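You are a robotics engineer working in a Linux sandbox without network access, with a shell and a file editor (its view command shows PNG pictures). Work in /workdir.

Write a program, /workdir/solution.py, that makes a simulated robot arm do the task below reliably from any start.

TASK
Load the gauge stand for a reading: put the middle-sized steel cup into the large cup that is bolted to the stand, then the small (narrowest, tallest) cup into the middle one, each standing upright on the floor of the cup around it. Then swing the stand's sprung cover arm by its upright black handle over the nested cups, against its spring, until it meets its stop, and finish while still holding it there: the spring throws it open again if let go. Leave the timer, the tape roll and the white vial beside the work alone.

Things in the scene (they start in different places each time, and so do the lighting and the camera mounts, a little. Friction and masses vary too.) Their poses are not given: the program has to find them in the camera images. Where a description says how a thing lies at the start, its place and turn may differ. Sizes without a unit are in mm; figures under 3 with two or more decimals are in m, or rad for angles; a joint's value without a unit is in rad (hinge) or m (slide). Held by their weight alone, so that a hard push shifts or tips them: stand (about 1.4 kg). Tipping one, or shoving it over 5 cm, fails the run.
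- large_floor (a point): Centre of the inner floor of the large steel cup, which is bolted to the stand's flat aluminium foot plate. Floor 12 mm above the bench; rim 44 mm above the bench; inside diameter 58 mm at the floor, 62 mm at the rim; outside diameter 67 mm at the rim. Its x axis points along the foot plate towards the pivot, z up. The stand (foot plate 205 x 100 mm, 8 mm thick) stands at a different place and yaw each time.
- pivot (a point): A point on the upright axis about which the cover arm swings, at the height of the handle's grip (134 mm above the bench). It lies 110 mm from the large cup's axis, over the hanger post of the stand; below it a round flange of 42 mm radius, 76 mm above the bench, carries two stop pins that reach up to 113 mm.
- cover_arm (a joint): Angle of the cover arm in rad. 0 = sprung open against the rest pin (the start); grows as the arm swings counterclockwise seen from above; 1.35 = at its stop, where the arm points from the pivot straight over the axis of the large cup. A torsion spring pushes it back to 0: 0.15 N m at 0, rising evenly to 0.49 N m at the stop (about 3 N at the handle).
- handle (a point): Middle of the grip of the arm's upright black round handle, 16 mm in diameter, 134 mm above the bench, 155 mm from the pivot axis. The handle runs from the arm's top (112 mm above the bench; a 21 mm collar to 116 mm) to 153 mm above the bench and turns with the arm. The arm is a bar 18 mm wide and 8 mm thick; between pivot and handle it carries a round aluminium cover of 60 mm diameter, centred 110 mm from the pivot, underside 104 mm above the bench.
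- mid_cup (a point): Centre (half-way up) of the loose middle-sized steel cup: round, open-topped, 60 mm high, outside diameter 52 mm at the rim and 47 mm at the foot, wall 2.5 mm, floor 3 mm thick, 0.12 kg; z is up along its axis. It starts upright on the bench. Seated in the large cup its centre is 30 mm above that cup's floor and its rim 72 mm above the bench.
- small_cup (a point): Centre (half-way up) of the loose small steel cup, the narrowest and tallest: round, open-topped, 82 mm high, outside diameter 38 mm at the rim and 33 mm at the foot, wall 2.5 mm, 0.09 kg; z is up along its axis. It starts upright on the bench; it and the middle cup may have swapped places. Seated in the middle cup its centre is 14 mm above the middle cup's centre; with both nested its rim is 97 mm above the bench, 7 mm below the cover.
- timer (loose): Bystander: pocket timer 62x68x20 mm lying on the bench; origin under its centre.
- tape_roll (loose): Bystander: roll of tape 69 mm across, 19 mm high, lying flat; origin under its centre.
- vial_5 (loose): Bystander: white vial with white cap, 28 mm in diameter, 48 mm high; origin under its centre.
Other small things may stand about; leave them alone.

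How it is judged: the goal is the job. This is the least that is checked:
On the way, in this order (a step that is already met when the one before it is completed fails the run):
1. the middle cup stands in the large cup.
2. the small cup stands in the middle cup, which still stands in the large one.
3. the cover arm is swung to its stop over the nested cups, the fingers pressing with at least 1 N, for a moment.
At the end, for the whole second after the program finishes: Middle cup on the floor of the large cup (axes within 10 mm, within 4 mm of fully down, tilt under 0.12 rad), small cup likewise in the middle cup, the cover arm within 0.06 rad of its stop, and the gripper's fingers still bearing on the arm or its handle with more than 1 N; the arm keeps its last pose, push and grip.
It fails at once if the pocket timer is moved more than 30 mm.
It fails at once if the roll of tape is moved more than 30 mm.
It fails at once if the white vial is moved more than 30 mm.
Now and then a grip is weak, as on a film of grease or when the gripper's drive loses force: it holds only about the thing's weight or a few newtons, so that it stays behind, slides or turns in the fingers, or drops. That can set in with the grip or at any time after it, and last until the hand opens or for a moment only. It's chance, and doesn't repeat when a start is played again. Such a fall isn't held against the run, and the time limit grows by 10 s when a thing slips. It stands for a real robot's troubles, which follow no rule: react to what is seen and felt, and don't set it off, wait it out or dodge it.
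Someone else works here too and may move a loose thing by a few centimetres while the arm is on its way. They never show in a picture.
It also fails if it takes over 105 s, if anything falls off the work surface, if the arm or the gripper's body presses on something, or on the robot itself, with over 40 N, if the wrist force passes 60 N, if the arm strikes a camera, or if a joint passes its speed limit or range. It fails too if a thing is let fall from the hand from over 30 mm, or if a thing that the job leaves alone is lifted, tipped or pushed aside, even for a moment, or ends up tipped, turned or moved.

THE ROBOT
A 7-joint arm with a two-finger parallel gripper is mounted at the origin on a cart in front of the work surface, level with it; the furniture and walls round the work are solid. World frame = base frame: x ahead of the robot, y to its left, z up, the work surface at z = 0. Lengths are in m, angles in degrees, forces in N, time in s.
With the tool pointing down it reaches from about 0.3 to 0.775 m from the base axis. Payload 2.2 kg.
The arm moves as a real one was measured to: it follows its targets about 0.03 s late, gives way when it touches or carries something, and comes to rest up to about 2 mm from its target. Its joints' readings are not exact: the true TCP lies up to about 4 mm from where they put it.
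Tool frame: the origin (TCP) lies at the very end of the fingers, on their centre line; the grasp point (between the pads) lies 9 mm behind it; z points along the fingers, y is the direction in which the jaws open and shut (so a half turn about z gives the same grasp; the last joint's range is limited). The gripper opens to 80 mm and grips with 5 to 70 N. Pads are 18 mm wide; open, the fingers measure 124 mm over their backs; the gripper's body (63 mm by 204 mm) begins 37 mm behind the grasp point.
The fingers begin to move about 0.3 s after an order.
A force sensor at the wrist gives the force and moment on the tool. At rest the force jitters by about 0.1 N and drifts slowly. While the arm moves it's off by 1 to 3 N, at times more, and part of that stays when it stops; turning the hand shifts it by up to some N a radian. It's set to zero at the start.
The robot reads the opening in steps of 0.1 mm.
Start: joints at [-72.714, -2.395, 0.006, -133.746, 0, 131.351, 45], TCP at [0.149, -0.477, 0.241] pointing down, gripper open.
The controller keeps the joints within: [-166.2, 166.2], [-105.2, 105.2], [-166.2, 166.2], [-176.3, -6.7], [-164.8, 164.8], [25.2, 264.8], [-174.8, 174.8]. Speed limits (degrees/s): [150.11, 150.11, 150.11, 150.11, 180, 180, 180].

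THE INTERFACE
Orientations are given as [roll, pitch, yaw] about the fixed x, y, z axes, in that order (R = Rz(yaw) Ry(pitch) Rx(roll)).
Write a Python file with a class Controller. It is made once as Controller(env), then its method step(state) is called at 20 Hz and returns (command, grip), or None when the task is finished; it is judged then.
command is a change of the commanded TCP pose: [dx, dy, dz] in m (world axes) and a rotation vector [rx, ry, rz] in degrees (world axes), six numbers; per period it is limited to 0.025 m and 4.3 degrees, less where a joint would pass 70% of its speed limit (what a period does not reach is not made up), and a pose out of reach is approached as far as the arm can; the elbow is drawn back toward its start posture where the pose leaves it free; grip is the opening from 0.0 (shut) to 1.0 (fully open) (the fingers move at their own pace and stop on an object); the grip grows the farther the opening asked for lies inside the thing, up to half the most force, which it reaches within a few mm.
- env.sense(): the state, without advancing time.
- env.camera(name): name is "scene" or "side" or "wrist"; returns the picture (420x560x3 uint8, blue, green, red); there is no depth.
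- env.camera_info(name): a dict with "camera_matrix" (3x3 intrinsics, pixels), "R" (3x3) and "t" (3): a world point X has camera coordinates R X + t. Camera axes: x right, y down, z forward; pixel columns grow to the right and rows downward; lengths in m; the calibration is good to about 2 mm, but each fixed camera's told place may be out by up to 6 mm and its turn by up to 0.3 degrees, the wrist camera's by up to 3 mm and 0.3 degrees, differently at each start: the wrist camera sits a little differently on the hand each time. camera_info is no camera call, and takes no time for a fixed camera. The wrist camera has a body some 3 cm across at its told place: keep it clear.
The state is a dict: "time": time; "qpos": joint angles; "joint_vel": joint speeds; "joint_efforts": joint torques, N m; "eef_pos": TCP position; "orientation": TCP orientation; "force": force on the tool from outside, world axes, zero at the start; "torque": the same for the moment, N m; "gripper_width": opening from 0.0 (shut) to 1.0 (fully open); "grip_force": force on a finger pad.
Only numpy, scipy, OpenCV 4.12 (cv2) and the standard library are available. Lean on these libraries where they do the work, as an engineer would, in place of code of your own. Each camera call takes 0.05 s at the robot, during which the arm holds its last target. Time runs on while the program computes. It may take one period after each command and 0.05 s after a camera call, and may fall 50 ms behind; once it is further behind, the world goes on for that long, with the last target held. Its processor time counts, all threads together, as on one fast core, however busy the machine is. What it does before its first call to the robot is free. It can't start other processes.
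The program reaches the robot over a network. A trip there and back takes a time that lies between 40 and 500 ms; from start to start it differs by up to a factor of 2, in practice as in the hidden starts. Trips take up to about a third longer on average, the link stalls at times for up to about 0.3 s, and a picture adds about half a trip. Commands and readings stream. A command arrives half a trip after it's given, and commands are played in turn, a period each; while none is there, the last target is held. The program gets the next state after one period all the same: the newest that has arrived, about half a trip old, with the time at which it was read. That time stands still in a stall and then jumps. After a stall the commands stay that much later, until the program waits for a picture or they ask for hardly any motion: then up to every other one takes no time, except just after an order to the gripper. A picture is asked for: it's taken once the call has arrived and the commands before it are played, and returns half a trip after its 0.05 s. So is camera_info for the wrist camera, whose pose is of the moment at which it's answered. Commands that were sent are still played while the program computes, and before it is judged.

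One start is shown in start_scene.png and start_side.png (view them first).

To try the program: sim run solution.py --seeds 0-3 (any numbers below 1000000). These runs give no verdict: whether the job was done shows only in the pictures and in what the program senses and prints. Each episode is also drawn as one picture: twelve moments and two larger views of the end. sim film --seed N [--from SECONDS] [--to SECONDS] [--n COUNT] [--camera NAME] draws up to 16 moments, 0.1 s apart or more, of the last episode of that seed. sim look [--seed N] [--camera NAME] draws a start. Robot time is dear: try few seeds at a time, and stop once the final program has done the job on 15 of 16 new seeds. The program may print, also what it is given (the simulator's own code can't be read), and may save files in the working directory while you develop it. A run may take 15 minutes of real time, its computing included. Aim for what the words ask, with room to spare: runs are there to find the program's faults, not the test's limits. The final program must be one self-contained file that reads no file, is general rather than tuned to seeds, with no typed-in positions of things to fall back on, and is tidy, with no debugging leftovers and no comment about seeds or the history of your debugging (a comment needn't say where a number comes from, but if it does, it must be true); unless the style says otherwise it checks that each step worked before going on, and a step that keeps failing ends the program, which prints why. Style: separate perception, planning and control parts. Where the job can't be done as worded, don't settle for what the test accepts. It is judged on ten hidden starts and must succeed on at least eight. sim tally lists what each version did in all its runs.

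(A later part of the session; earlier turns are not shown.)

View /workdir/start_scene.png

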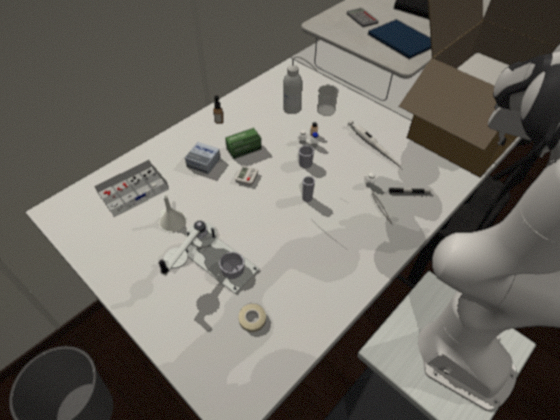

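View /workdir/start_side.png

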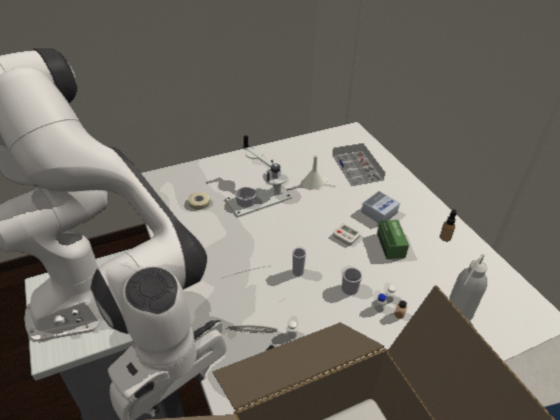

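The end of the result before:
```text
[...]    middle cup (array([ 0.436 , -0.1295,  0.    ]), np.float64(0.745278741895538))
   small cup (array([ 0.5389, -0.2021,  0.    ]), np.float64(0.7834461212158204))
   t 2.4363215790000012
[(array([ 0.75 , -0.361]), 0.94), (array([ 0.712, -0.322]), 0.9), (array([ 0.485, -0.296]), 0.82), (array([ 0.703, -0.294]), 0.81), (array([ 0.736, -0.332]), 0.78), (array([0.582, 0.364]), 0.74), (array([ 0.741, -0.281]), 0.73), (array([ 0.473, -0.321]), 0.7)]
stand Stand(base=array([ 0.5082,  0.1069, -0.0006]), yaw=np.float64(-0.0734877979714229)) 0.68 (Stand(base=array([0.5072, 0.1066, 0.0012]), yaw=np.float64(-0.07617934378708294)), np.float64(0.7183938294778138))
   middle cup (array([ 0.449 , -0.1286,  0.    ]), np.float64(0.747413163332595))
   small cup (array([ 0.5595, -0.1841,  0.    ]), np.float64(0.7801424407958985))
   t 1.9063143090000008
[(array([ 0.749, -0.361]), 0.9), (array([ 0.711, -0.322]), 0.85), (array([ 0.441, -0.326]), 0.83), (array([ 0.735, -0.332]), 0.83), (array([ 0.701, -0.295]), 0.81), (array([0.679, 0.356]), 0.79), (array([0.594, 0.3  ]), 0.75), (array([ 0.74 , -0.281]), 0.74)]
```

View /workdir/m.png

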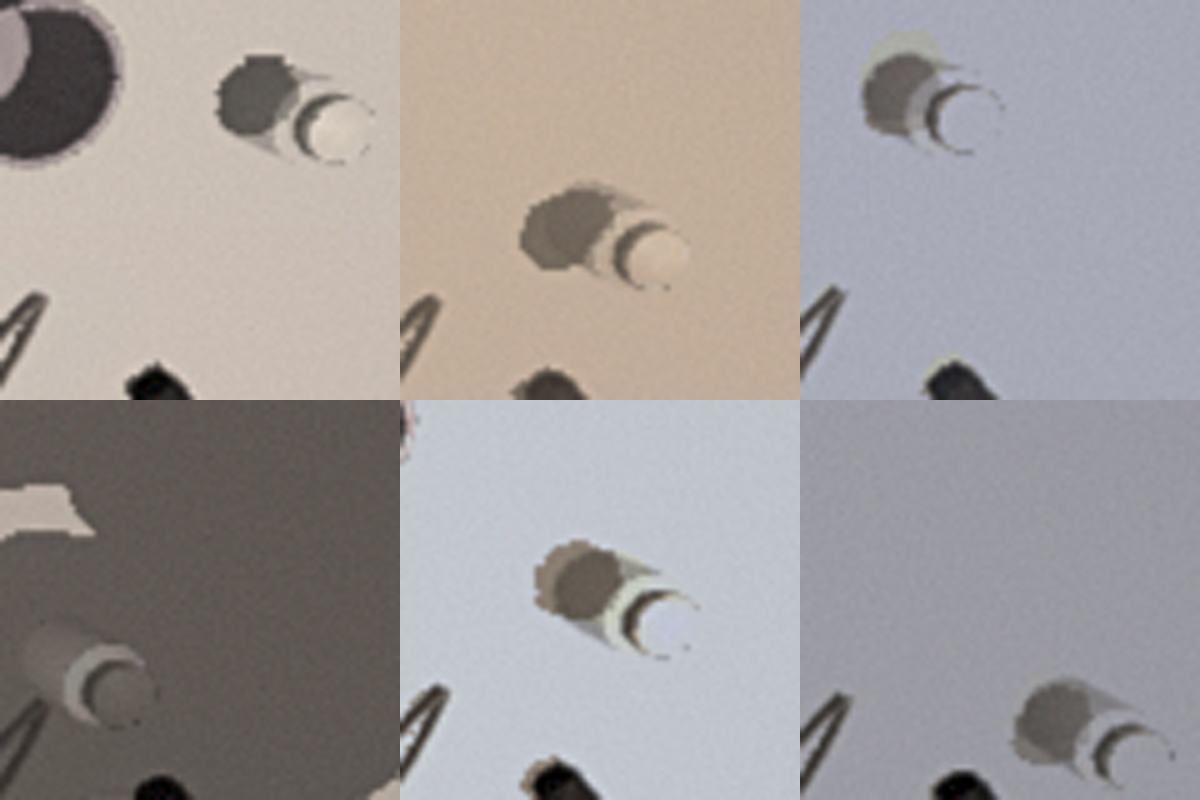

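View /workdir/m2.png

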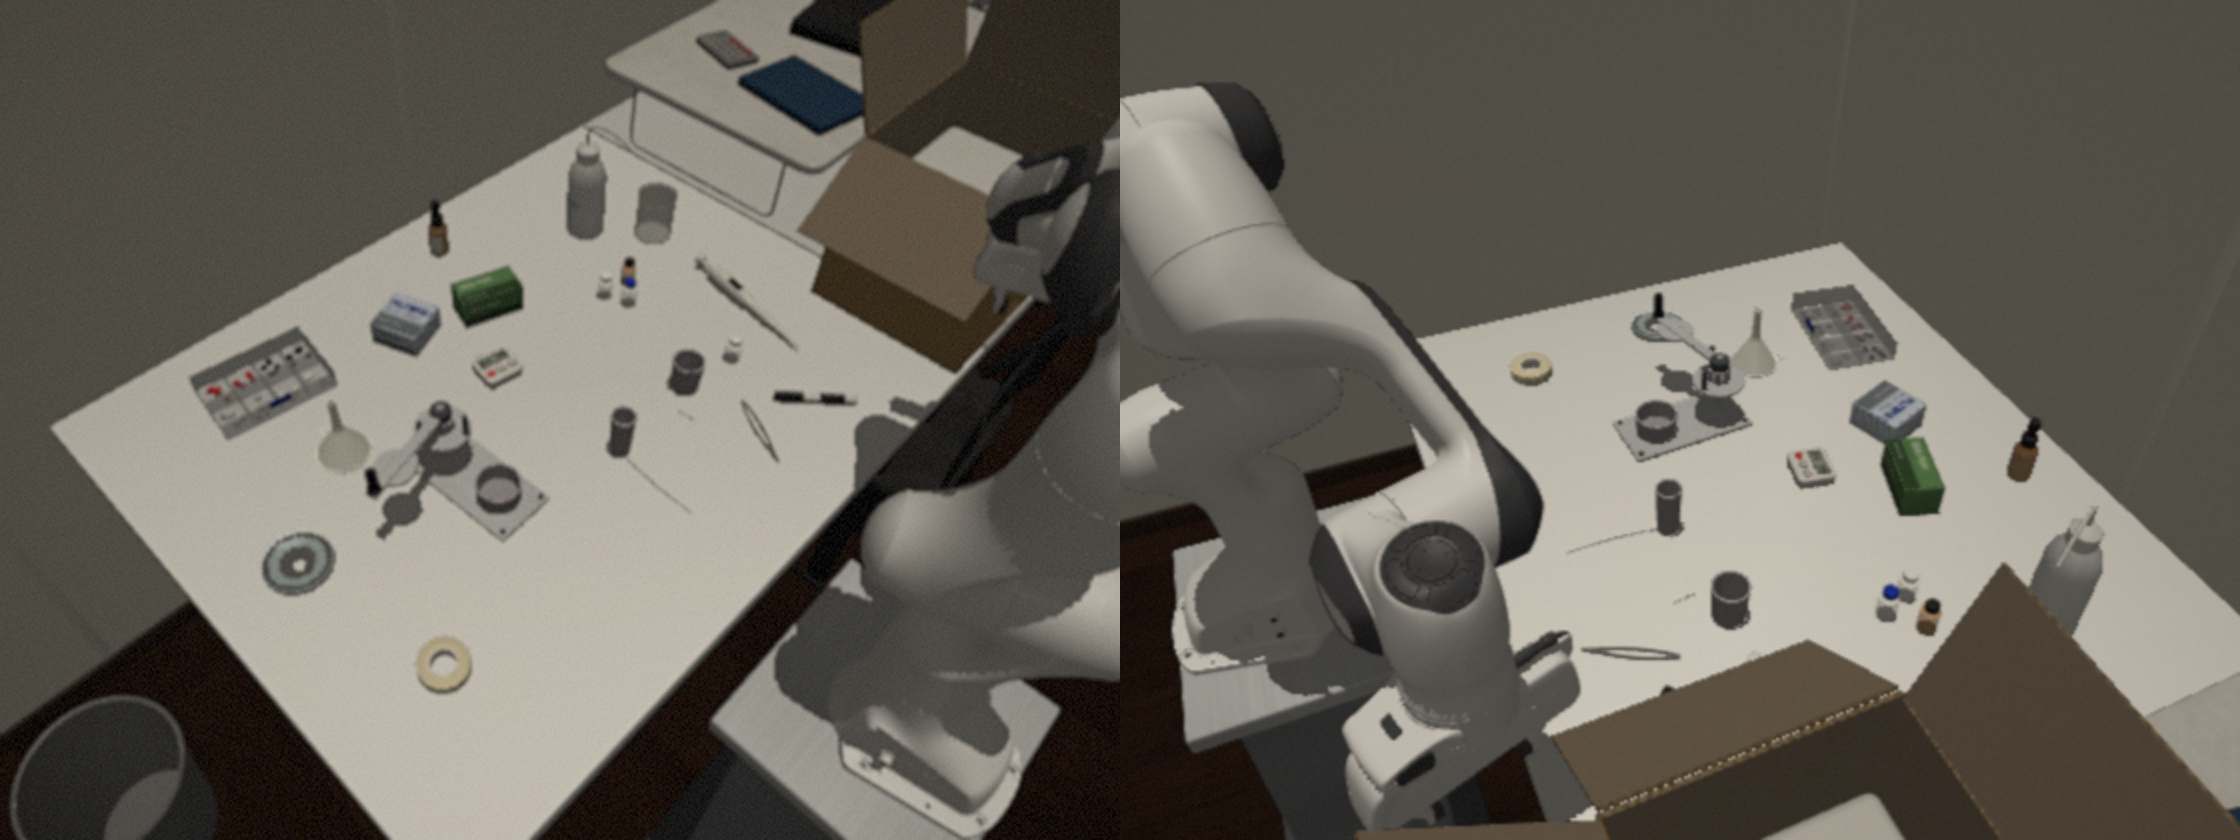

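```bash
cd /workdir; cat >> src/b_perc.py <<'E'
def find_vials(view):
    """Places where something like a vial may stand. False alarms only cost a detour."""
    def model(eye, foot):
        outline = np.vstack([circle(foot + VIAL_HEIGHT * UP, 0.75 * VIAL_RADIUS, 0, count=16),
                             circle(foot + 0.002 * UP, VIAL_RADIUS, 0, count=16),
                             flanks(eye, foot, UP, VIAL_RADIUS, VIAL_RADIUS, 0.7 * VIAL_HEIGHT, 4)])
        outline[:, 9] = 0
        return outline

    places = ring_candidates(view, VIAL_HEIGHT, (0.75 * VIAL_RADIUS,), WORK_AREA, 50)
    shifts = lattice(0.003, 0.001)
    return [place for place in places
            if agreement([view], lambda eye: model(eye, place), shifts).max() > GOOD_FIT]


E
cat > src/c_plan.py <<'E'
# ------------------------------------------------------------------ planning

GRIP_DEPTH = 0.020       # how far below a cup's rim the fingertips go
CLEARANCE = 0.012        # between a carried cup's foot and what it passes over
HANDLE_GRIP = 0.124      # height of the fingertips on the handle
SURVEY_POSES = ((0.57, -0.03, 0.44), (0.50, -0.20, 0.36), (0.52, 0.18, 0.40))


@dataclass
class Obstacle:
    """An upright cylinder on the bench."""
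    place: np.ndarray
    radius: float
    height: float


def pointing_down(yaw):
    return Rotation.from_euler("xyz", [np.pi, 0.0, yaw])


def wrist_allows(place, yaw):
    """Whether the last joint stays well inside its range with the hand down at this yaw."""
    return abs(np.pi / 4 + bearing(place) - yaw) < np.radians(160)


def stand_obstacles(stand):
    cover = stand.pivot + CUP_TO_PIVOT * heading(stand.arm_bearing(0.0))
    return [Obstacle(stand.pivot, FLANGE_RADIUS, BOLT_TOP),
            Obstacle((stand.pivot + cover) / 2, COVER_RADIUS, ARM_TOP),
            Obstacle(cover, COVER_RADIUS, ARM_TOP),
            Obstacle(stand.handle(), 0.011, HANDLE_TOP)]


def hand_clearance(tcp, rotation, obstacles):
    """Least sideways distance from the open hand and its camera to the obstacles they reach down to."""
    parts = [((0, side * 0.050, 0), (0.010, 0.010, 0.000)) for side in (-1, 1)]
    parts += [((0, 0, -0.046), (0.032, 0.102, 0.0)), ((0.065, 0.014, -0.070), (0.020, 0.020, 0.0))]
    least = 1.0
    for centre, half in parts:
        corners = tcp + rotation.apply(centre + np.array(half) * [[1, 1, 0], [1, -1, 0], [-1, -1, 0], [-1, 1, 0]])
        footprint = np.float32(corners[:, :2])
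        for obstacle in obstacles:
            if obstacle.height > corners[:, 2].min() - 0.012:
                outside = -cv2.pointPolygonTest(footprint, tuple(map(float, obstacle.place[:2])), True)
                least = min(least, outside - obstacle.radius)
    return least


def grasp_yaw(tcp, preferred, obstacles):
    """The hand yaw nearest to `preferred` that leaves room around the hand."""
    def merit(yaw):
        return min(hand_clearance(tcp, pointing_down(yaw), obstacles), 0.025) - 0.004 * abs(yaw - preferred)

    yaws = preferred + np.radians(np.arange(-90, 91, 10))
    return max((yaw for yaw in yaws if wrist_allows(tcp, yaw)), key=merit)


def curve(start, via, goal, share):
    return (1 - share) ** 2 * start + 2 * share * (1 - share) * via + share ** 2 * goal


def carry_route(start, goal, foot_height, obstacles):
    """A bend point and a foot height for a route that passes round tall things, or else over them."""
    shares = np.linspace(0, 1, 30)[:, None]
    side = heading(bearing(goal - start) + np.pi / 2)
    bends = [start + along * (goal - start) + offset * side
             for offset in sorted(np.arange(-0.24, 0.25, 0.02), key=abs) for along in (0.5, 0.2, 0.8)]
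    for height in sorted({foot_height, *(o.height + CLEARANCE for o in obstacles)}):
        tall = [o for o in obstacles if o.height + CLEARANCE > height]
        for via in bends if height >= foot_height else []:
            route = curve(start, via, goal, shares)[:, :2]
            reach = np.linalg.norm(route, axis=1)
            if reach.min() < min(0.34, reach[0], reach[-1]) or reach.max() > max(0.72, reach[0]):
                continue
            distances = [np.linalg.norm(route - o.place[:2], axis=1) - o.radius for o in tall]
            if all(d.min() >= min(0.062, d[0] - 0.002, d[-1] - 0.002) for d in distances):
                return via, height
    raise Failure("no route to the stand")


def handle_yaw(stand, opening):
    """Hand yaw with the camera towards the pivot and the pads square to the handle's motion."""
    yaw = wrap(stand.yaw) - ARM_TRAVEL + opening
    least = np.pi / 4 + bearing(stand.handle(opening)) - np.radians(158)
    return max(yaw, least)


E
cat > src/d_ctrl.py <<'E'
# ------------------------------------------------------------------- control
# The methods that take robot time are generators of (command, grip), one per period.

PERIOD = 0.05
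BUMP_FORCE = 14.0


class Interrupted(Exception):
    """A step did not go as planned and has to be done again."""


class Arm:
    """Keeps the commanded pose, and turns paths into commands."""

    def __init__(self, env):
        self.env = env
        info = env.camera_info("wrist")
        self.state = env.sense()
        self.position, self.rotation = self.tcp, self.attitude
        self.opening = FULL_OPENING
        self.watch = None
        self.intrinsics = np.array(info["camera_matrix"])
        to_camera = np.array(info["R"])
        self.camera_rotation = to_camera @ self.rotation.as_matrix()
        self.camera_place = self.rotation.inv().apply(-to_camera.T @ info["t"] - self.position)

    @property
    def tcp(self):
        return np.array(self.state["eef_pos"])

    @property
    def attitude(self):
        return Rotation.from_euler("xyz", self.state["orientation"], degrees=True)

    @property
    def force(self):
        return np.array(self.state["force"])

    @property
    def width(self):
        return self.state["gripper_width"] * FULL_OPENING

    def command(self, position, rotation):
        turn = (rotation * self.rotation.inv()).as_rotvec(degrees=True)
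        change = np.r_[position - self.position, turn]
        self.position, self.rotation = position, rotation
        yield change, self.opening / FULL_OPENING
        if self.watch:
            self.watch()

    def hold(self, periods):
        for _ in range(periods):
            yield from self.command(self.position, self.rotation)

    def follow(self, path, duration):
        """Run along `path(share) -> (position, rotation)`, starting and ending smoothly."""
        count = max(int(np.ceil(duration / PERIOD)), 4)
        for share in np.arange(1, count + 1) / count:
            yield from self.command(*path((1 - np.cos(np.pi * share)) / 2))

    def move(self, goal, rotation=None, speed=0.2, via=None):
        """Go to a pose at this mean speed, straight or on a curve drawn towards `via`."""
        start, initial = self.position, self.rotation
        via = (start + goal) / 2 if via is None else via
        turn = np.zeros(3) if rotation is None else (rotation * initial.inv()).as_rotvec()
        length = np.mean([np.linalg.norm(via - start) + np.linalg.norm(goal - via), np.linalg.norm(goal - start)])
        duration = max(length / speed, np.sqrt(length / 0.2), np.linalg.norm(turn) / 0.8)
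        yield from self.follow(lambda share: (curve(start, via, goal, share),
                                              Rotation.from_rotvec(share * turn) * initial), duration)

    def settle(self):
        """Wait until all commands have been played, and read the state after them."""
        yield from self.hold(3)
        self.env.camera_info("wrist")
        self.state = self.env.sense()
        if self.watch:
            self.watch()

    def look(self):
        """Take a wrist picture at rest. Later moves count from the pose it was taken at."""
        yield from self.hold(3)
        image = self.env.camera("wrist")
        self.state = self.env.sense()
        tcp, attitude = self.tcp, self.attitude
        self.position = tcp
        view = View(image, self.intrinsics, self.camera_rotation @ attitude.inv().as_matrix(),
                    tcp + attitude.apply(self.camera_place))
        inner = self.width / 2 - 0.003
        for side in (-1, 1):
            view.hide(tcp + attitude.apply([(x, side * (inner + y), z) for x in (-0.012, 0.012)
                                            for y, z in ((0, 0.002), (0.020, 0.002), (0, -0.05), (0.04, -0.05))]))
        view.clear[int(0.91 * len(view.clear)):] = 0
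        return view

    def grip(self, opening):
        """Order an opening and wait until the fingers have come to rest."""
        self.opening = opening
        yield from self.hold(7)
        yield from self.settle()
        deadline = self.state["time"] + 3.0
        width, since = self.width, self.state["time"]
        while self.state["time"] < min(since + 0.12, deadline):
            yield from self.hold(1)
            if abs(self.width - width) > 0.0003:
                width, since = self.width, self.state["time"]


E
cat > src/e_job.py <<'E'
# ----------------------------------------------------------------------- job

ATTEMPTS = 4


class Job:
    def __init__(self, arm):
        self.arm = arm
        self.stand = None
        self.loose = {}          # foot of each cup that stands on the bench
        self.vials = []
        self.sideways = []       # how far off the jaws' middle the camera saw held cups

    def note(self, text):
        print(f"{self.arm.state['time']:5.1f} s  {text}")

    def run(self):
        try:
            yield from self.survey()
            yield from self.repeat("placing the middle cup", self.nest, MIDDLE, LARGE)
            yield from self.repeat("placing the small cup", self.nest, SMALL, MIDDLE)
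            yield from self.repeat("shutting the cover", self.shut_cover)
            self.note("done: cups nested, cover held at its stop")
        except Failure as failure:
            self.note(f"giving up: {failure}")

    def repeat(self, name, step, *arguments):
        for _ in range(ATTEMPTS):
            try:
                return (yield from step(*arguments))
            except Interrupted as reason:
                self.arm.watch = None
                self.note(f"{name}: {reason}")
        raise Failure(f"{name} failed {ATTEMPTS} times")

    def survey(self):
        arm = self.arm
        for pose in map(np.array, SURVEY_POSES):
            yield from arm.move(pose, pointing_down(0.0), 0.25, via=level(arm.position, pose[2]))
            view = yield from arm.look()
            if self.stand is None:
                stand, fit = find_stand(view)
                self.note(f"stand {stand} {fit:.2f}")
                if fit < 0.55:
                    continue
                self.stand = stand
                self.vials = find_vials(view)
            for cup in (MIDDLE, SMALL):
                if cup not in self.loose:
                    foot, fit = find_upright(view, cup, WORK_AREA, self.stand)
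                    self.note(f"{cup.name} {foot} {fit:.2f}")
                    if fit > 0.55:
                        self.loose[cup] = foot
            if len(self.loose) == 2:
                self.vials = [vial for vial in self.vials
                              if all(gap(vial, foot) > cup.rim + VIAL_RADIUS for cup, foot in self.loose.items())]
                self.note(f"vials {np.array(self.vials)[:, :2].round(3).tolist()}")
                return
        raise Failure("the stand or a cup is not to be seen")

    def obstacles(self, other_than):
        return (stand_obstacles(self.stand)
                + [Obstacle(place, VIAL_RADIUS, VIAL_HEIGHT) for place in self.vials]
                + [Obstacle(foot, cup.rim, cup.height) for cup, foot in self.loose.items() if cup != other_than])

    def travel(self, goal, rotation):
        """Take the empty hand to a pose, passing above whatever is in the way."""
        arm = self.arm
        line = np.linspace(arm.position, goal, 20)
        height = 0.02 + max([o.height for o in self.obstacles(None)
                             if min(gap(point, o.place) for point in line) < o.radius + 0.07], default=0.08)
        if arm.position[2] < height - 0.002:
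            yield from arm.move(level(arm.position, height))
        yield from arm.move(level(goal, max(goal[2], height)), rotation, 0.25)
        if goal[2] < height:
            yield from arm.move(goal)

    def guard(self):
        """A watch that interrupts a motion when the hand meets something."""
        rest = self.arm.force

        def watch():
            if np.linalg.norm(self.arm.force - rest) > BUMP_FORCE:
                raise Interrupted("the hand met something")
        return watch

    def nest(self, cup, outer):
        yield from self.pick(cup)
        yield from self.place(cup, outer)
        yield from self.check_seated(cup)

    def pick(self, cup):
        arm = self.arm
        for _ in range(4):
            foot = self.loose[cup]
            yaw = grasp_yaw(foot + (cup.height - GRIP_DEPTH) * UP, self.stand.yaw, self.obstacles(cup))
            yield from self.travel(foot + (cup.height + 0.025) * UP, pointing_down(yaw))
            view = yield from arm.look()
            seen, fit = find_upright(view, cup, around(foot, 0.09), self.stand, 0.006)
            self.note(f"hover {cup.name} yaw {yaw:.2f} {seen} {fit:.2f}")
            if fit < GOOD_FIT:
                raise Failure("lost the cup")
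            self.loose[cup] = seen
            if gap(seen, foot) < 0.010:
                break
        arm.watch = self.guard()
        yield from arm.move(seen + (cup.height - GRIP_DEPTH) * UP, speed=0.06,
                            via=seen + (cup.height + 0.015) * UP)
        arm.opening = 2 * cup.rim + 0.016
        yield from arm.settle()
        arm.watch = None
        yield from arm.grip(2 * cup.rim - 0.012)
        self.note(f"gripped {arm.width:.4f} {arm.state['grip_force']:.1f}")
        if abs(arm.width - 2 * cup.rim) > 0.004:
            raise Failure("the fingers missed the cup")

    def place(self, cup, outer):
        arm, stand = self.arm, self.stand
        drop = cup.height - GRIP_DEPTH
        entry = stand.base[2] + outer.seat + outer.height
        via, height = carry_route(level(arm.position), level(self.target(outer)), entry + CLEARANCE, self.obstacles(cup))
        self.note(f"route {via} {height}")
        yield from arm.move(level(arm.position, height + drop), speed=0.1)
        yield from arm.move(level(self.target(outer), height + drop), pointing_down(stand.yaw), 0.12, via=level(via, height + drop))
        if height > entry + CLEARANCE:
            yield from arm.move(level(arm.position, entry + CLEARANCE + drop), speed=0.1)
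        view = yield from arm.look()
        jaw = arm.attitude.apply([0, 1, 0])
        rim, axis, fit = find_held(view, cup, arm.tcp + GRIP_DEPTH * UP, jaw)
        self.note(f"held {arm.attitude.inv().apply(rim - arm.tcp)} {axis} {fit:.2f} w {arm.width:.4f}")
        self.sideways.append((rim - arm.tcp) @ jaw)
        foot = rim - cup.height * axis
        view.hide(np.vstack([circle(rim, cup.rim + 0.001, 0, axis), circle(foot, cup.foot + 0.001, 0, axis)])[:, :3])
        target, fit = align([view], lambda eye, point: cup_outline(outer, eye, point, rim_only=True), self.target(outer), 0.005)
        self.note(f"target {target - self.target(outer)} {fit:.2f}")
        seated = target + (cup.seat - outer.seat) * UP + arm.tcp - foot
        yield from arm.move(level(seated, arm.position[2] - 0.002))
        rest = arm.force
        yield from arm.move(seated + 0.004 * UP, speed=0.05)
        yield from arm.settle()
        rest = arm.force
        for _ in range(8):
            yield from arm.move(arm.position - 0.002 * UP)
            yield from arm.settle()
            self.note(f"lower {arm.position[2] - seated[2]:.4f} {arm.tcp[2] - seated[2]:.4f} {arm.force - rest}")
            if arm.force[2] - rest[2] > 2.0:
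                break
        yield from arm.grip(2 * cup.rim + 0.02)
        del self.loose[cup]

    def target(self, outer):
        return self.stand.seat(LARGE) if outer == LARGE else self.seated

    def check_seated(self, cup):
        arm, stand = self.arm, self.stand
        arm.opening = FULL_OPENING
        yield from arm.move(level(arm.position, cup.seat + cup.height + 0.015))
        yield from arm.move(level(stand.base + 0.02 * heading(stand.yaw), 0.175 if cup == MIDDLE else 0.24), via=level(arm.position, 0.16))
        view = yield from arm.look()
        self.stand, fit = refine_stand(view, stand)
        self.note(f"stand {self.stand} {fit:.2f}")
        self.seated, fit = find_rim(view, cup, self.stand.seat(cup), 0.011)
        self.note(f"seated {self.seated - self.stand.seat(cup)} {fit:.2f}")

    def shut_cover(self):
        arm, stand = self.arm, self.stand
        yield from arm.move(stand.handle() + 0.175 * UP, pointing_down(handle_yaw(stand, 0.0)))
        view = yield from arm.look()
        handle, fit = align([view], handle_outline, stand.handle(), 0.008)
        error = handle - stand.handle()
        self.note(f"handle {error} {fit:.2f}")
        sideways = np.mean(self.sideways)

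        def pose(opening):
            rotation = pointing_down(handle_yaw(stand, opening))
            return (stand.handle(opening) + HANDLE_GRIP * UP + error * max(1 - opening / ARM_TRAVEL, 0)
                    - rotation.apply([0, sideways, 0])), rotation

        arm.opening = 0.04
        yield from arm.move(pose(0.0)[0], speed=0.06, via=pose(0.0)[0] + 0.04 * UP)
        yield from arm.settle()
        rest = arm.force
        yield from arm.grip(0.015)
        self.note(f"gripped {arm.width:.4f} {arm.state['grip_force']:.1f} {arm.force - rest}")
        yield from arm.follow(lambda share: pose(share * 1.3), 4.0)
        for opening in np.arange(1.30, 1.405, 0.01):
            yield from arm.move(*pose(opening))
            yield from arm.settle()
            self.note(f"{opening:.2f} {arm.attitude.inv().apply(arm.force - rest)} {arm.attitude.inv().apply(arm.tcp - arm.position)} {arm.state['torque']} {arm.width:.4f} {arm.state['grip_force']:.1f}")
        yield from arm.look()


class Controller:
    def __init__(self, env):
        self.arm = Arm(env)
        self.commands = Job(self.arm).run()

    def step(self, state):
        if state["time"] >= self.arm.state["time"]:
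            self.arm.state = state
        return next(self.commands, None)
E
cat > src/z_dev.py <<'E'


# ---- development logging (not part of the solution)
import pickle, time as _t, traceback
np.set_printoptions(precision=4, suppress=True, linewidth=170)
_C, _look = Controller, Arm.look
_views, _log = [], []
def _dev_look(self):
    cam = self.env.camera
    class E:
        def __getattr__(s, k): return getattr(env0, k)
        def camera(s, n):
            s.im = cam(n); return s.im
    env0 = self.env; self.env = e = E()
    try: v = yield from _look(self)
    finally: self.env = env0
    _views.append(dict(im=e.im, matrix=v.matrix, focal=v.focal, eye=v.eye, clear=v.clear.copy(), st=self.state))
    return v
Arm.look = _dev_look
class Controller(_C):
    def step(self, state):
        try: r = super().step(state)
        except Exception:
            traceback.print_exc(); print(traceback.format_exc()); r = None
        _log.append((state, self.arm.position.copy(), self.arm.opening))
        if r is None or (state['time'] > 103 and len(_log) % 20 == 0):
            if not hasattr(self, 'f'): self.f = f'/workdir/data/r_{int(_t.time()*1000)%10**9}.pkl'; print(self.f)
            pickle.dump((_views, _log), open(self.f, 'wb'))
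        return r
E
cat > build.sh <<'E'
cat src/[a-e]_*.py > solution.py; cat solution.py src/z_dev.py > dev.py
E
sh build.sh; sim run dev.py --seeds 1-2
```

```text
seed 1: ran (48.14 s, 1.07 s of it while the program computed)
  peaks (forces smoothed over 0.04 s; joint_speed as a share of its limit): {'wrist_N': 6.21, 'joint_speed': 0.49}
  printed:
      3.4 s  stand Stand(base=array([ 0.4062,  0.1674, -0.0005]), yaw=np.float64(0.2707245444744584)) 0.70
      3.4 s  middle cup [ 0.61   -0.3739  0.    ] 0.84
      3.4 s  small cup [ 0.524  -0.0916  0.    ] 0.81
      3.4 s  vials [[0.738, -0.329], [0.748, -0.358], [0.71, -0.317], [0.386, 0.436], [0.711, -0.041], [0.459, -0.324], [0.752, -0.3], [0.716, -0.08], [0.744, -0.074], [0.392, -0.32], [0.72, -0.041], [0.441, 0.367]]
      6.5 s  hover middle cup yaw 0.27 [ 0.6079 -0.3772  0.004 ] 0.89
      8.3 s  gripped 0.0497 35.0
      8.3 s  route [ 0.3758 -0.1535  0.    ] 0.05548780350371492
     14.4 s  held [-0.0003 -0.002  -0.0185] [0.0019 0.0005 1.    ] 0.81 w 0.0497
     14.4 s  target [-0.003  -0.0026  0.    ] 0.86
     16.2 s  lower 0.0020 0.0021 [0.0249 0.028  0.3028]
     16.7 s  lower -0.0000 0.0010 [ 0.1737 -0.1499  1.9389]
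     17.2 s  lower -0.0020 0.0009 [-1.0736 -0.6538  7.4912]
     19.6 s  stand Stand(base=array([0.4031, 0.1655, 0.0001]), yaw=np.float64(0.2670425914489883)) 0.71
     19.6 s  seated [ 0.001   0.0004 -0.002 ] 0.76
     21.8 s  hover small cup yaw 0.27 [ 0.5201 -0.0946  0.    ] 0.91
     23.7 s  gripped 0.0370 34.9
     23.7 s  route [0.4621 0.0356 0.    ] 0.08409371651507871
     27.4 s  held [ 0.0002 -0.0017 -0.0215] [-0.003  -0.0008  1.    ] 0.67 w 0.0370
     27.4 s  target [ 0.     -0.0014  0.    ] 0.87
     29.8 s  lower 0.0020 0.0025 [-0.1152 -0.3116 -0.1008]
     30.3 s  lower 0.0000 0.0023 [-0.3872 -0.4617  3.9524]
     32.9 s  stand Stand(base=array([0.4037, 0.1661, 0.0013]), yaw=np.float64(0.2673930475526175)) 0.72
     32.9 s  seated [ 0.0004 -0.001  -0.0048] 0.77
     35.1 s  handle [ 0.002  -0.0014  0.    ] 0.63
     37.2 s  gripped 0.0154 16.6 [-0.4298 -1.0319  0.5176]
     41.8 s  1.30 [-0.8109 -4.0468  1.2326] [-0.0007 -0.0012  0.0011] [ 0.0999  0.3886 -0.0469] 0.0154 16.6
     42.2 s  1.31 [-0.3089 -4.0436  1.9596] [-0.0007 -0.001   0.0011] [ 0.1104  0.3237 -0.0346] 0.0154 16.6
     42.7 s  1.32 [-0.207  -4.2385  1.8662] [-0.0008 -0.001   0.0011] [ 0.1112  0.3035 -0.0282] 0.0154 16.6
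     43.1 s  1.33 [-0.3656 -4.3     1.7026] [-0.0008 -0.001   0.0011] [ 0.0942  0.3151 -0.0391] 0.0154 16.6
     43.6 s  1.34 [ 0.0639 -4.1102  1.6785] [-0.0008 -0.001   0.0011] [ 0.1081  0.3211 -0.0432] 0.0154 16.6
     44.1 s  1.35 [-0.2422 -4.0317  1.346 ] [-0.0007 -0.001   0.0011] [ 0.0814  0.3258 -0.0447] 0.0154 16.6
     44.6 s  1.36 [ 0.0927 -3.9975  1.5472] [-0.0007 -0.001   0.0011] [ 0.0959  0.2875 -0.0468] 0.0154 16.6
     45.0 s  1.37 [ 0.2126 -3.8996  1.5476] [-0.0006 -0.0009  0.0011] [ 0.0835  0.2805 -0.0379] 0.0154 16.6
     45.5 s  1.38 [ 0.4046 -4.2333  1.4158] [-0.0006 -0.0009  0.0011] [ 0.0748  0.2932 -0.058 ] 0.0154 16.6
     45.9 s  1.39 [ 0.1133 -4.2648  1.6077] [-0.0005 -0.0009  0.0011] [ 0.08    0.309  -0.0181] 0.0154 16.6
     46.4 s  1.40 [ 0.0322 -4.5041  1.5722] [-0.0005 -0.0009  0.0011] [ 0.0697  0.2805 -0.0593] 0.0154 16.6
     46.8 s  done: cups nested, cover held at its stop
    /workdir/data/r_224686938.pkl
seed 2: ran (47.8 s, 1.01 s of it while the program computed)
  peaks (forces smoothed over 0.04 s; joint_speed as a share of its limit): {'wrist_N': 4.26, 'joint_speed': 0.44}; upsets: ['cup_mid was moved 19 mm at 5.0 s']
  printed:
      3.5 s  stand Stand(base=array([ 0.5028,  0.1151, -0.0027]), yaw=np.float64(-0.24575439482133732)) 0.70
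      3.5 s  middle cup [ 0.5165 -0.1486  0.    ] 0.78
      3.5 s  small cup [ 0.4569 -0.0095  0.    ] 0.84
      3.5 s  vials [[0.747, -0.362], [0.71, -0.323], [0.608, 0.319], [0.736, -0.334], [0.609, 0.265], [0.452, -0.279], [0.603, 0.117], [0.753, -0.306], [0.588, 0.24], [0.63, 0.24], [0.345, -0.362], [0.332, -0.376]]
      5.9 s  hover middle cup yaw -0.25 [ 0.53   -0.1586 -0.0006] 0.90
      6.6 s  hover middle cup yaw -0.25 [ 0.5305 -0.1577  0.    ] 0.89
      8.6 s  gripped 0.0498 34.0
      8.6 s  route [ 0.4967 -0.0233  0.    ] 0.094
     12.8 s  held [ 0.0005  0.0005 -0.0198] [ 0.0077 -0.0019  1.    ] 0.78 w 0.0498
     12.8 s  target [-0.0036 -0.0006  0.    ] 0.81
     14.9 s  lower 0.0020 0.0027 [-0.362  -0.4579  0.7594]
     15.4 s  lower -0.0000 0.0026 [-1.437  -0.6224  5.1495]
     18.0 s  stand Stand(base=array([ 0.4999,  0.1149, -0.0007]), yaw=np.float64(-0.24801136524306533)) 0.69
     18.0 s  seated [0. 0. 0.] 0.79
     20.2 s  hover small cup yaw -0.25 [ 0.4524 -0.0106  0.0004] 0.94
     22.2 s  gripped 0.0357 34.1
     22.2 s  route [0.4762 0.0521 0.    ] 0.08330322888817583
     24.6 s  held [-0.0001 -0.     -0.0195] [ 0.0003 -0.0001  1.    ] 0.77 w 0.0357
     24.6 s  target [ 0.    -0.001  0.   ] 0.81
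     27.2 s  lower 0.0020 0.0022 [0.0354 0.2773 0.1133]
     27.7 s  lower 0.0000 0.0004 [0.3279 0.1805 0.3835]
     28.2 s  lower -0.0020 0.0001 [-0.332   0.4051  3.5834]
     31.1 s  stand Stand(base=array([ 0.5003,  0.115 , -0.    ]), yaw=np.float64(-0.2471597047368151)) 0.70
     31.1 s  seated [ 0.0002 -0.0006 -0.002 ] 0.90
     33.5 s  handle [0.001 0.002 0.   ] 0.65
     35.8 s  gripped 0.0154 16.6 [ 1.1144  0.5358 -0.8864]
     40.5 s  1.30 [-2.3352 -2.4676  1.6054] [-0.0012 -0.0011  0.0009] [ 0.4391  0.2865 -0.0733] 0.0154 16.7
     41.0 s  1.31 [-1.593  -3.0909  3.0047] [-0.0012 -0.0009  0.0009] [ 0.4173  0.1717 -0.0829] 0.0154 16.7
     41.6 s  1.32 [-1.3221 -2.612   3.0874] [-0.0011 -0.0008  0.0009] [ 0.3779  0.1532 -0.0811] 0.0154 16.7
     42.1 s  1.33 [-1.8016 -2.9003  2.9798] [-0.0011 -0.0008  0.0009] [ 0.3599  0.1766 -0.0993] 0.0154 16.7
     42.6 s  1.34 [-1.582  -2.5659  2.778 ] [-0.0012 -0.0008  0.0009] [ 0.335   0.1654 -0.0995] 0.0154 16.7
     43.1 s  1.35 [-1.8121 -2.6227  2.2062] [-0.0012 -0.0008  0.0009] [ 0.3356  0.222  -0.1282] 0.0154 16.7
     43.7 s  1.36 [-1.9979 -2.9729  2.4841] [-0.0012 -0.0007  0.0009] [ 0.3407  0.2251 -0.1004] 0.0154 16.7
     44.4 s  1.37 [-1.7212 -2.7805  2.5239] [-0.0012 -0.0007  0.0009] [ 0.3402  0.22   -0.1107] 0.0154 16.7
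     44.9 s  1.38 [-1.9647 -2.6047  2.187 ] [-0.0012 -0.0007  0.0009] [ 0.3316  0.2333 -0.1334] 0.0154 16.7
     45.5 s  1.39 [-2.0973 -2.752   2.4675] [-0.0012 -0.0007  0.0009] [ 0.3578  0.2571 -0.1075] 0.0154 16.7
     46.0 s  1.40 [-2.5313 -2.7566  1.6911] [-0.0012 -0.0007  0.0009] [ 0.3538  0.3482 -0.1182] 0.0154 16.7
     46.4 s  done: cups nested, cover held at its stop
    /workdir/data/r_224688227.pkl
seed 1 drawn, picture: /workdir/pics/film_9_1.png
seed 2 drawn, picture: /workdir/pics/film_9_2.png
2 run
```

View /workdir/pics/film_9_2.png

```bash
cd /workdir; python3 -c "
import cv2,numpy as np,pickle,glob
from scipy.spatial.transform import Rotation as R
np.set_printoptions(precision=4,suppress=True,linewidth=150)
fs=sorted(glob.glob('data/r_*'))
V,L=pickle.load(open(fs[0],'rb')); V2,L2=pickle.load(open(fs[1],'rb'))
ims=[v['im']//2+v['im']//2*v['clear'][...,None] for v in V[1:]]+[V2[-1]['im']]
cv2.imwrite('m.png',np.vstack([np.hstack(ims[i:i+3]) for i in (0,3,6)]))
for LL,t0 in ((L,35),(L2,33.5)):
  for s,p,o in LL[::4]:
    if s['time']>t0 and s['time']<t0+9:
      r=R.from_euler('xyz',s['orientation'],degrees=True).inv(); print(round(s['time'],2),s['orientation'][2].round(1),r.apply(s['force']).round(1),r.apply(s['torque']).round(2),round(s['gripper_width']*80,1))
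"
```

View /workdir/m.png

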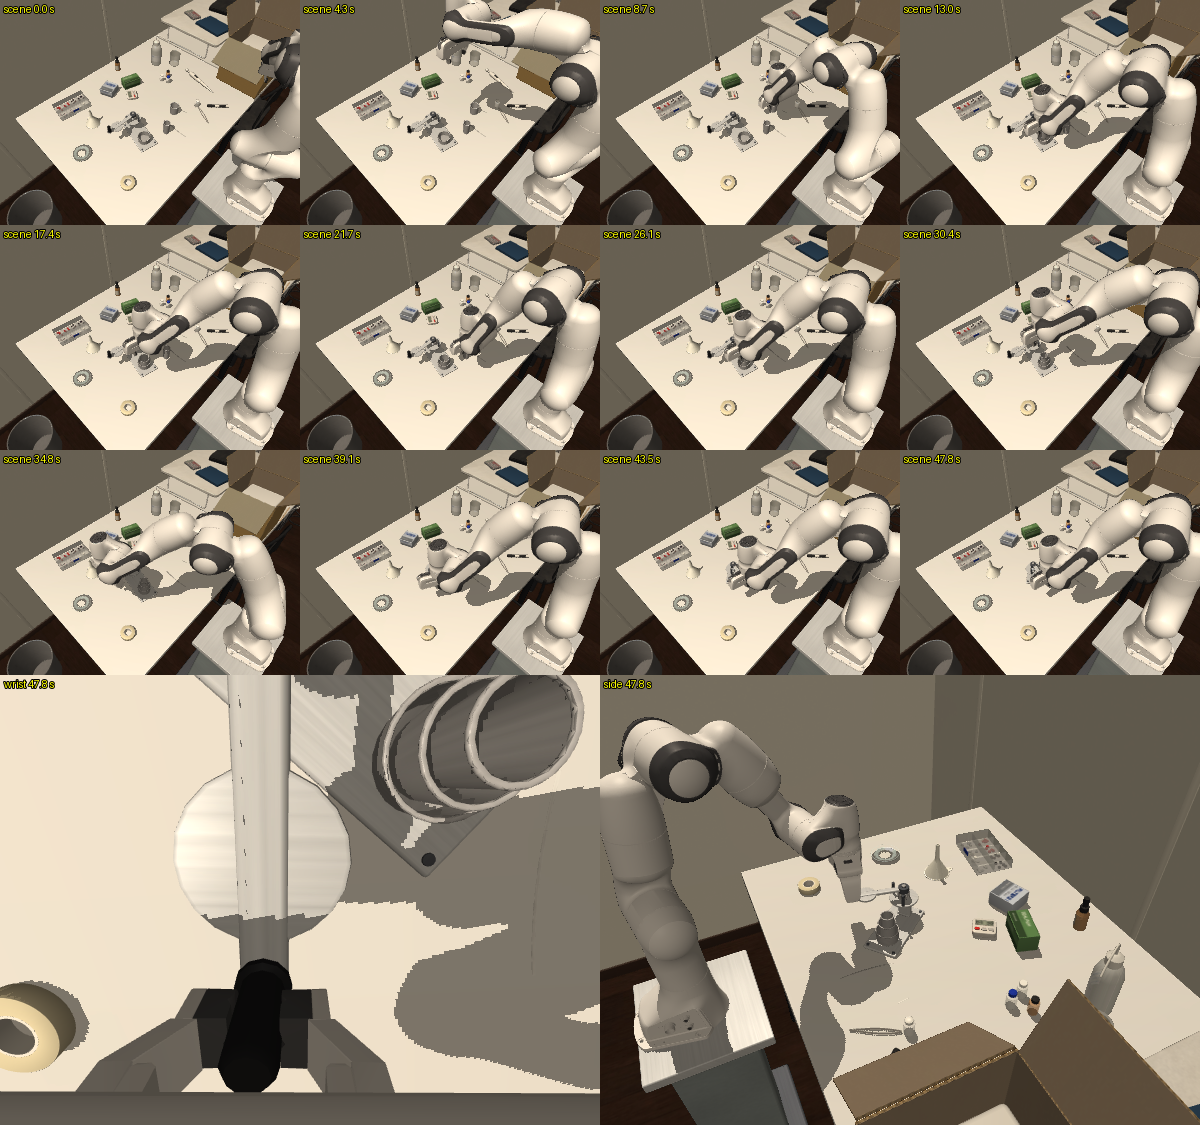

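```text
35.23 -62.0 [-0.2 -0.5 -0.4] [-0.   -0.03 -0.  ] 80.0
35.42 -62.0 [-0.2 -0.8 -1. ] [-0.   -0.01  0.  ] 80.0
35.62 -62.1 [ 0.2 -0.6 -0.9] [ 0.   -0.01 -0.02] 73.9
35.83 -62.1 [-0.5 -1.1 -0.4] [-0.01 -0.03  0.  ] 54.5
36.01 -62.1 [-0.3  0.1  0.6] [ 0.01 -0.   -0.  ] 40.8
36.35 -62.0 [-0.3 -0.4 -0.3] [ 0.01 -0.01 -0.01] 40.0
36.55 -62.0 [-0.3 -0.5 -0.2] [ 0.   -0.02  0.  ] 40.0
36.74 -62.0 [-0.1 -0.6 -0.3] [ 0.01 -0.01 -0.01] 39.3
37.07 -62.0 [-0.2  0.8 -1.1] [-0.26 -0.04 -0.01] 15.6
37.27 -62.0 [-0.1  0.8 -0.9] [-0.23  0.02 -0.02] 15.4
37.47 -61.9 [ 0.2  0.3 -0.9] [-0.16  0.03  0.01] 15.4
37.67 -60.9 [-0.1 -1.7 -0. ] [ 0.17 -0.01  0.05] 15.4
37.87 -59.1 [-0.2 -1.5  0.3] [ 0.19 -0.07  0.05] 15.4
38.07 -56.4 [-0.8 -1.7  0.7] [ 0.2  -0.03  0.07] 15.4
38.27 -52.9 [ 0.4 -2.8  0.5] [0.24 0.03 0.05] 15.4
38.47 -48.7 [-1.3 -2.7  0.4] [ 0.26 -0.11  0.05] 15.4
38.66 -44.1 [-1.4 -3.   0.6] [ 0.29 -0.2   0.07] 15.4
38.87 -38.7 [-1.6 -3.3  1.7] [ 0.32 -0.33  0.06] 15.4
39.07 -33.1 [-2.  -3.3  1.3] [ 0.3  -0.33  0.06] 15.4
39.27 -27.3 [-1.8 -3.3  1. ] [ 0.28 -0.28  0.05] 15.4
39.45 -21.9 [-2.3 -4.3  1.5] [ 0.28 -0.32  0.06] 15.4
39.67 -15.7 [-0.9 -3.9  1.5] [ 0.27 -0.31  0.04] 15.4
39.85 -10.6 [-1.6 -3.8  1.3] [ 0.27 -0.31  0.07] 15.4
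40.07 -7.2 [-0.4 -3.8  1.2] [ 0.22 -0.19  0.11] 15.4
40.26 -2.4 [-0.5 -4.7  1.5] [ 0.26 -0.33  0.03] 15.4
40.47 2.1 [-0.4 -4.2  1.2] [ 0.21 -0.3   0.06] 15.4
40.67 5.8 [-0.7 -3.8  2.1] [ 0.18 -0.28  0.07] 15.4
40.87 8.7 [-0.2 -4.4  1.1] [ 0.16 -0.29  0.07] 15.4
41.07 10.8 [ 0.2 -4.7  1. ] [ 0.15 -0.29  0.06] 15.4
41.26 12.0 [-0.  -4.3  1.2] [ 0.14 -0.31  0.07] 15.4
41.46 12.3 [-0.4 -4.5  0.7] [ 0.18 -0.33  0.05] 15.4
41.87 12.3 [-0.5 -4.5  0.8] [ 0.17 -0.36  0.05] 15.4
42.07 12.9 [-0.6 -4.6  1. ] [ 0.18 -0.38  0.05] 15.4
42.38 13.0 [-0.3 -4.5  1.3] [ 0.18 -0.33  0.07] 15.4
42.57 13.5 [-0.6 -4.9  0.7] [ 0.17 -0.42  0.04] 15.4
42.89 13.6 [-0.6 -4.9  1.3] [ 0.18 -0.37  0.05] 15.4
43.2 14.1 [ 0.3 -4.9  2. ] [ 0.18 -0.25  0.04] 15.4
43.4 14.4 [-1.  -4.7  0.7] [ 0.16 -0.44  0.08] 15.4
43.72 14.7 [ 0.5 -4.5  1.9] [ 0.16 -0.27  0.04] 15.4
43.92 15.1 [-0.8 -4.4  0.3] [ 0.18 -0.43  0.06] 15.4
33.73 -91.1 [ 0.7  0.4 -0.2] [ 0.   -0.02 -0.02] 80.0
33.92 -91.2 [ 0.7  0.6 -0.1] [ 0.   -0.01 -0.01] 80.0
34.12 -91.2 [ 0.1  0.3 -1.1] [ 0.   -0.02 -0.02] 70.8
34.33 -91.2 [ 0.4  0.3 -0.8] [ 0.   -0.02 -0.01] 51.2
34.47 -91.2 [0.4 0.2 0.7] [ 0.   -0.02 -0.01] 40.9
34.97 -91.2 [ 0.4  0.4 -0.1] [-0.   -0.01 -0.02] 40.0
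35.17 -91.2 [0.3 0.5 0.1] [-0.   -0.01 -0.02] 40.0
35.53 -91.2 [ 0.2  0.5 -0. ] [ 0.01 -0.01  0.01] 18.7
35.73 -91.2 [ 0.2 -0.8  1. ] [ 0.23 -0.09 -0.03] 15.4
35.92 -91.2 [ 0.1 -0.8  0.5] [ 0.23 -0.11 -0.03] 15.4
36.12 -91.1 [ 0.5 -0.9  0.3] [ 0.23 -0.   -0.01] 15.4
36.33 -90.1 [ 0.5 -0.8  0.1] [ 0.26  0.07 -0.  ] 15.4
36.52 -88.2 [ 0.9 -1.2  0.2] [ 0.24  0.08 -0.01] 15.4
36.73 -85.2 [ 0.7 -1.1  0.2] [0.27 0.09 0.04] 15.4
36.93 -81.6 [ 0.8 -0.9  0.5] [0.28 0.09 0.04] 15.4
37.13 -77.5 [ 0.9 -2.2  0.6] [0.3  0.09 0.04] 15.4
37.33 -72.8 [ 0.4 -1.8  0.5] [0.31 0.1  0.06] 15.4
37.52 -67.8 [-0.5 -1.4  0.7] [ 0.32 -0.02  0.08] 15.4
37.59 -65.7 [ 0.2 -1.5  0.6] [ 0.32 -0.12  0.09] 15.4
37.92 -61.1 [-0.8 -1.4 -0.1] [ 0.33 -0.26  0.16] 15.4
38.13 -55.0 [-2.  -1.5  2.1] [ 0.3  -0.38  0.12] 15.4
38.33 -49.1 [-2.3 -1.5  0.5] [ 0.32 -0.34  0.13] 15.4
38.53 -43.4 [-2.3 -2.   1.8] [ 0.34 -0.34  0.1 ] 15.4
38.73 -37.9 [-2.6 -1.3  1.7] [ 0.33 -0.35  0.09] 15.4
38.93 -32.9 [-1.3 -1.3  1.6] [ 0.34 -0.34  0.09] 15.4
39.12 -28.5 [-1.5 -2.3  2. ] [ 0.34 -0.31  0.1 ] 15.4
39.32 -24.8 [-1.9 -1.7  1.7] [ 0.31 -0.31  0.11] 15.4
39.53 -21.4 [-2.  -2.5  1.9] [ 0.31 -0.31  0.11] 15.4
39.73 -19.1 [-2.  -1.7  1.3] [ 0.3  -0.32  0.11] 15.4
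39.92 -17.7 [-2.2 -1.9  1.6] [ 0.3  -0.32  0.1 ] 15.4
40.11 -17.1 [-2.3 -2.1  1.8] [ 0.31 -0.37  0.09] 15.4
40.71 -17.0 [-2.3 -2.1  1.3] [ 0.35 -0.42  0.1 ] 15.4
41.08 -16.5 [-1.8 -2.2  2.3] [ 0.33 -0.32  0.07] 15.4
41.29 -16.3 [-2.5 -2.   1.2] [ 0.31 -0.44  0.1 ] 15.4
41.67 -15.9 [-2.  -2.2  2.2] [ 0.31 -0.33  0.1 ] 15.4
41.87 -15.6 [-2.7 -2.   1.8] [ 0.3  -0.41  0.13] 15.4
42.26 -15.3 [-2.2 -2.   2.1] [ 0.29 -0.34  0.11] 15.4
42.46 -14.8 [-2.4 -2.   1.2] [ 0.28 -0.44  0.11] 15.4
```

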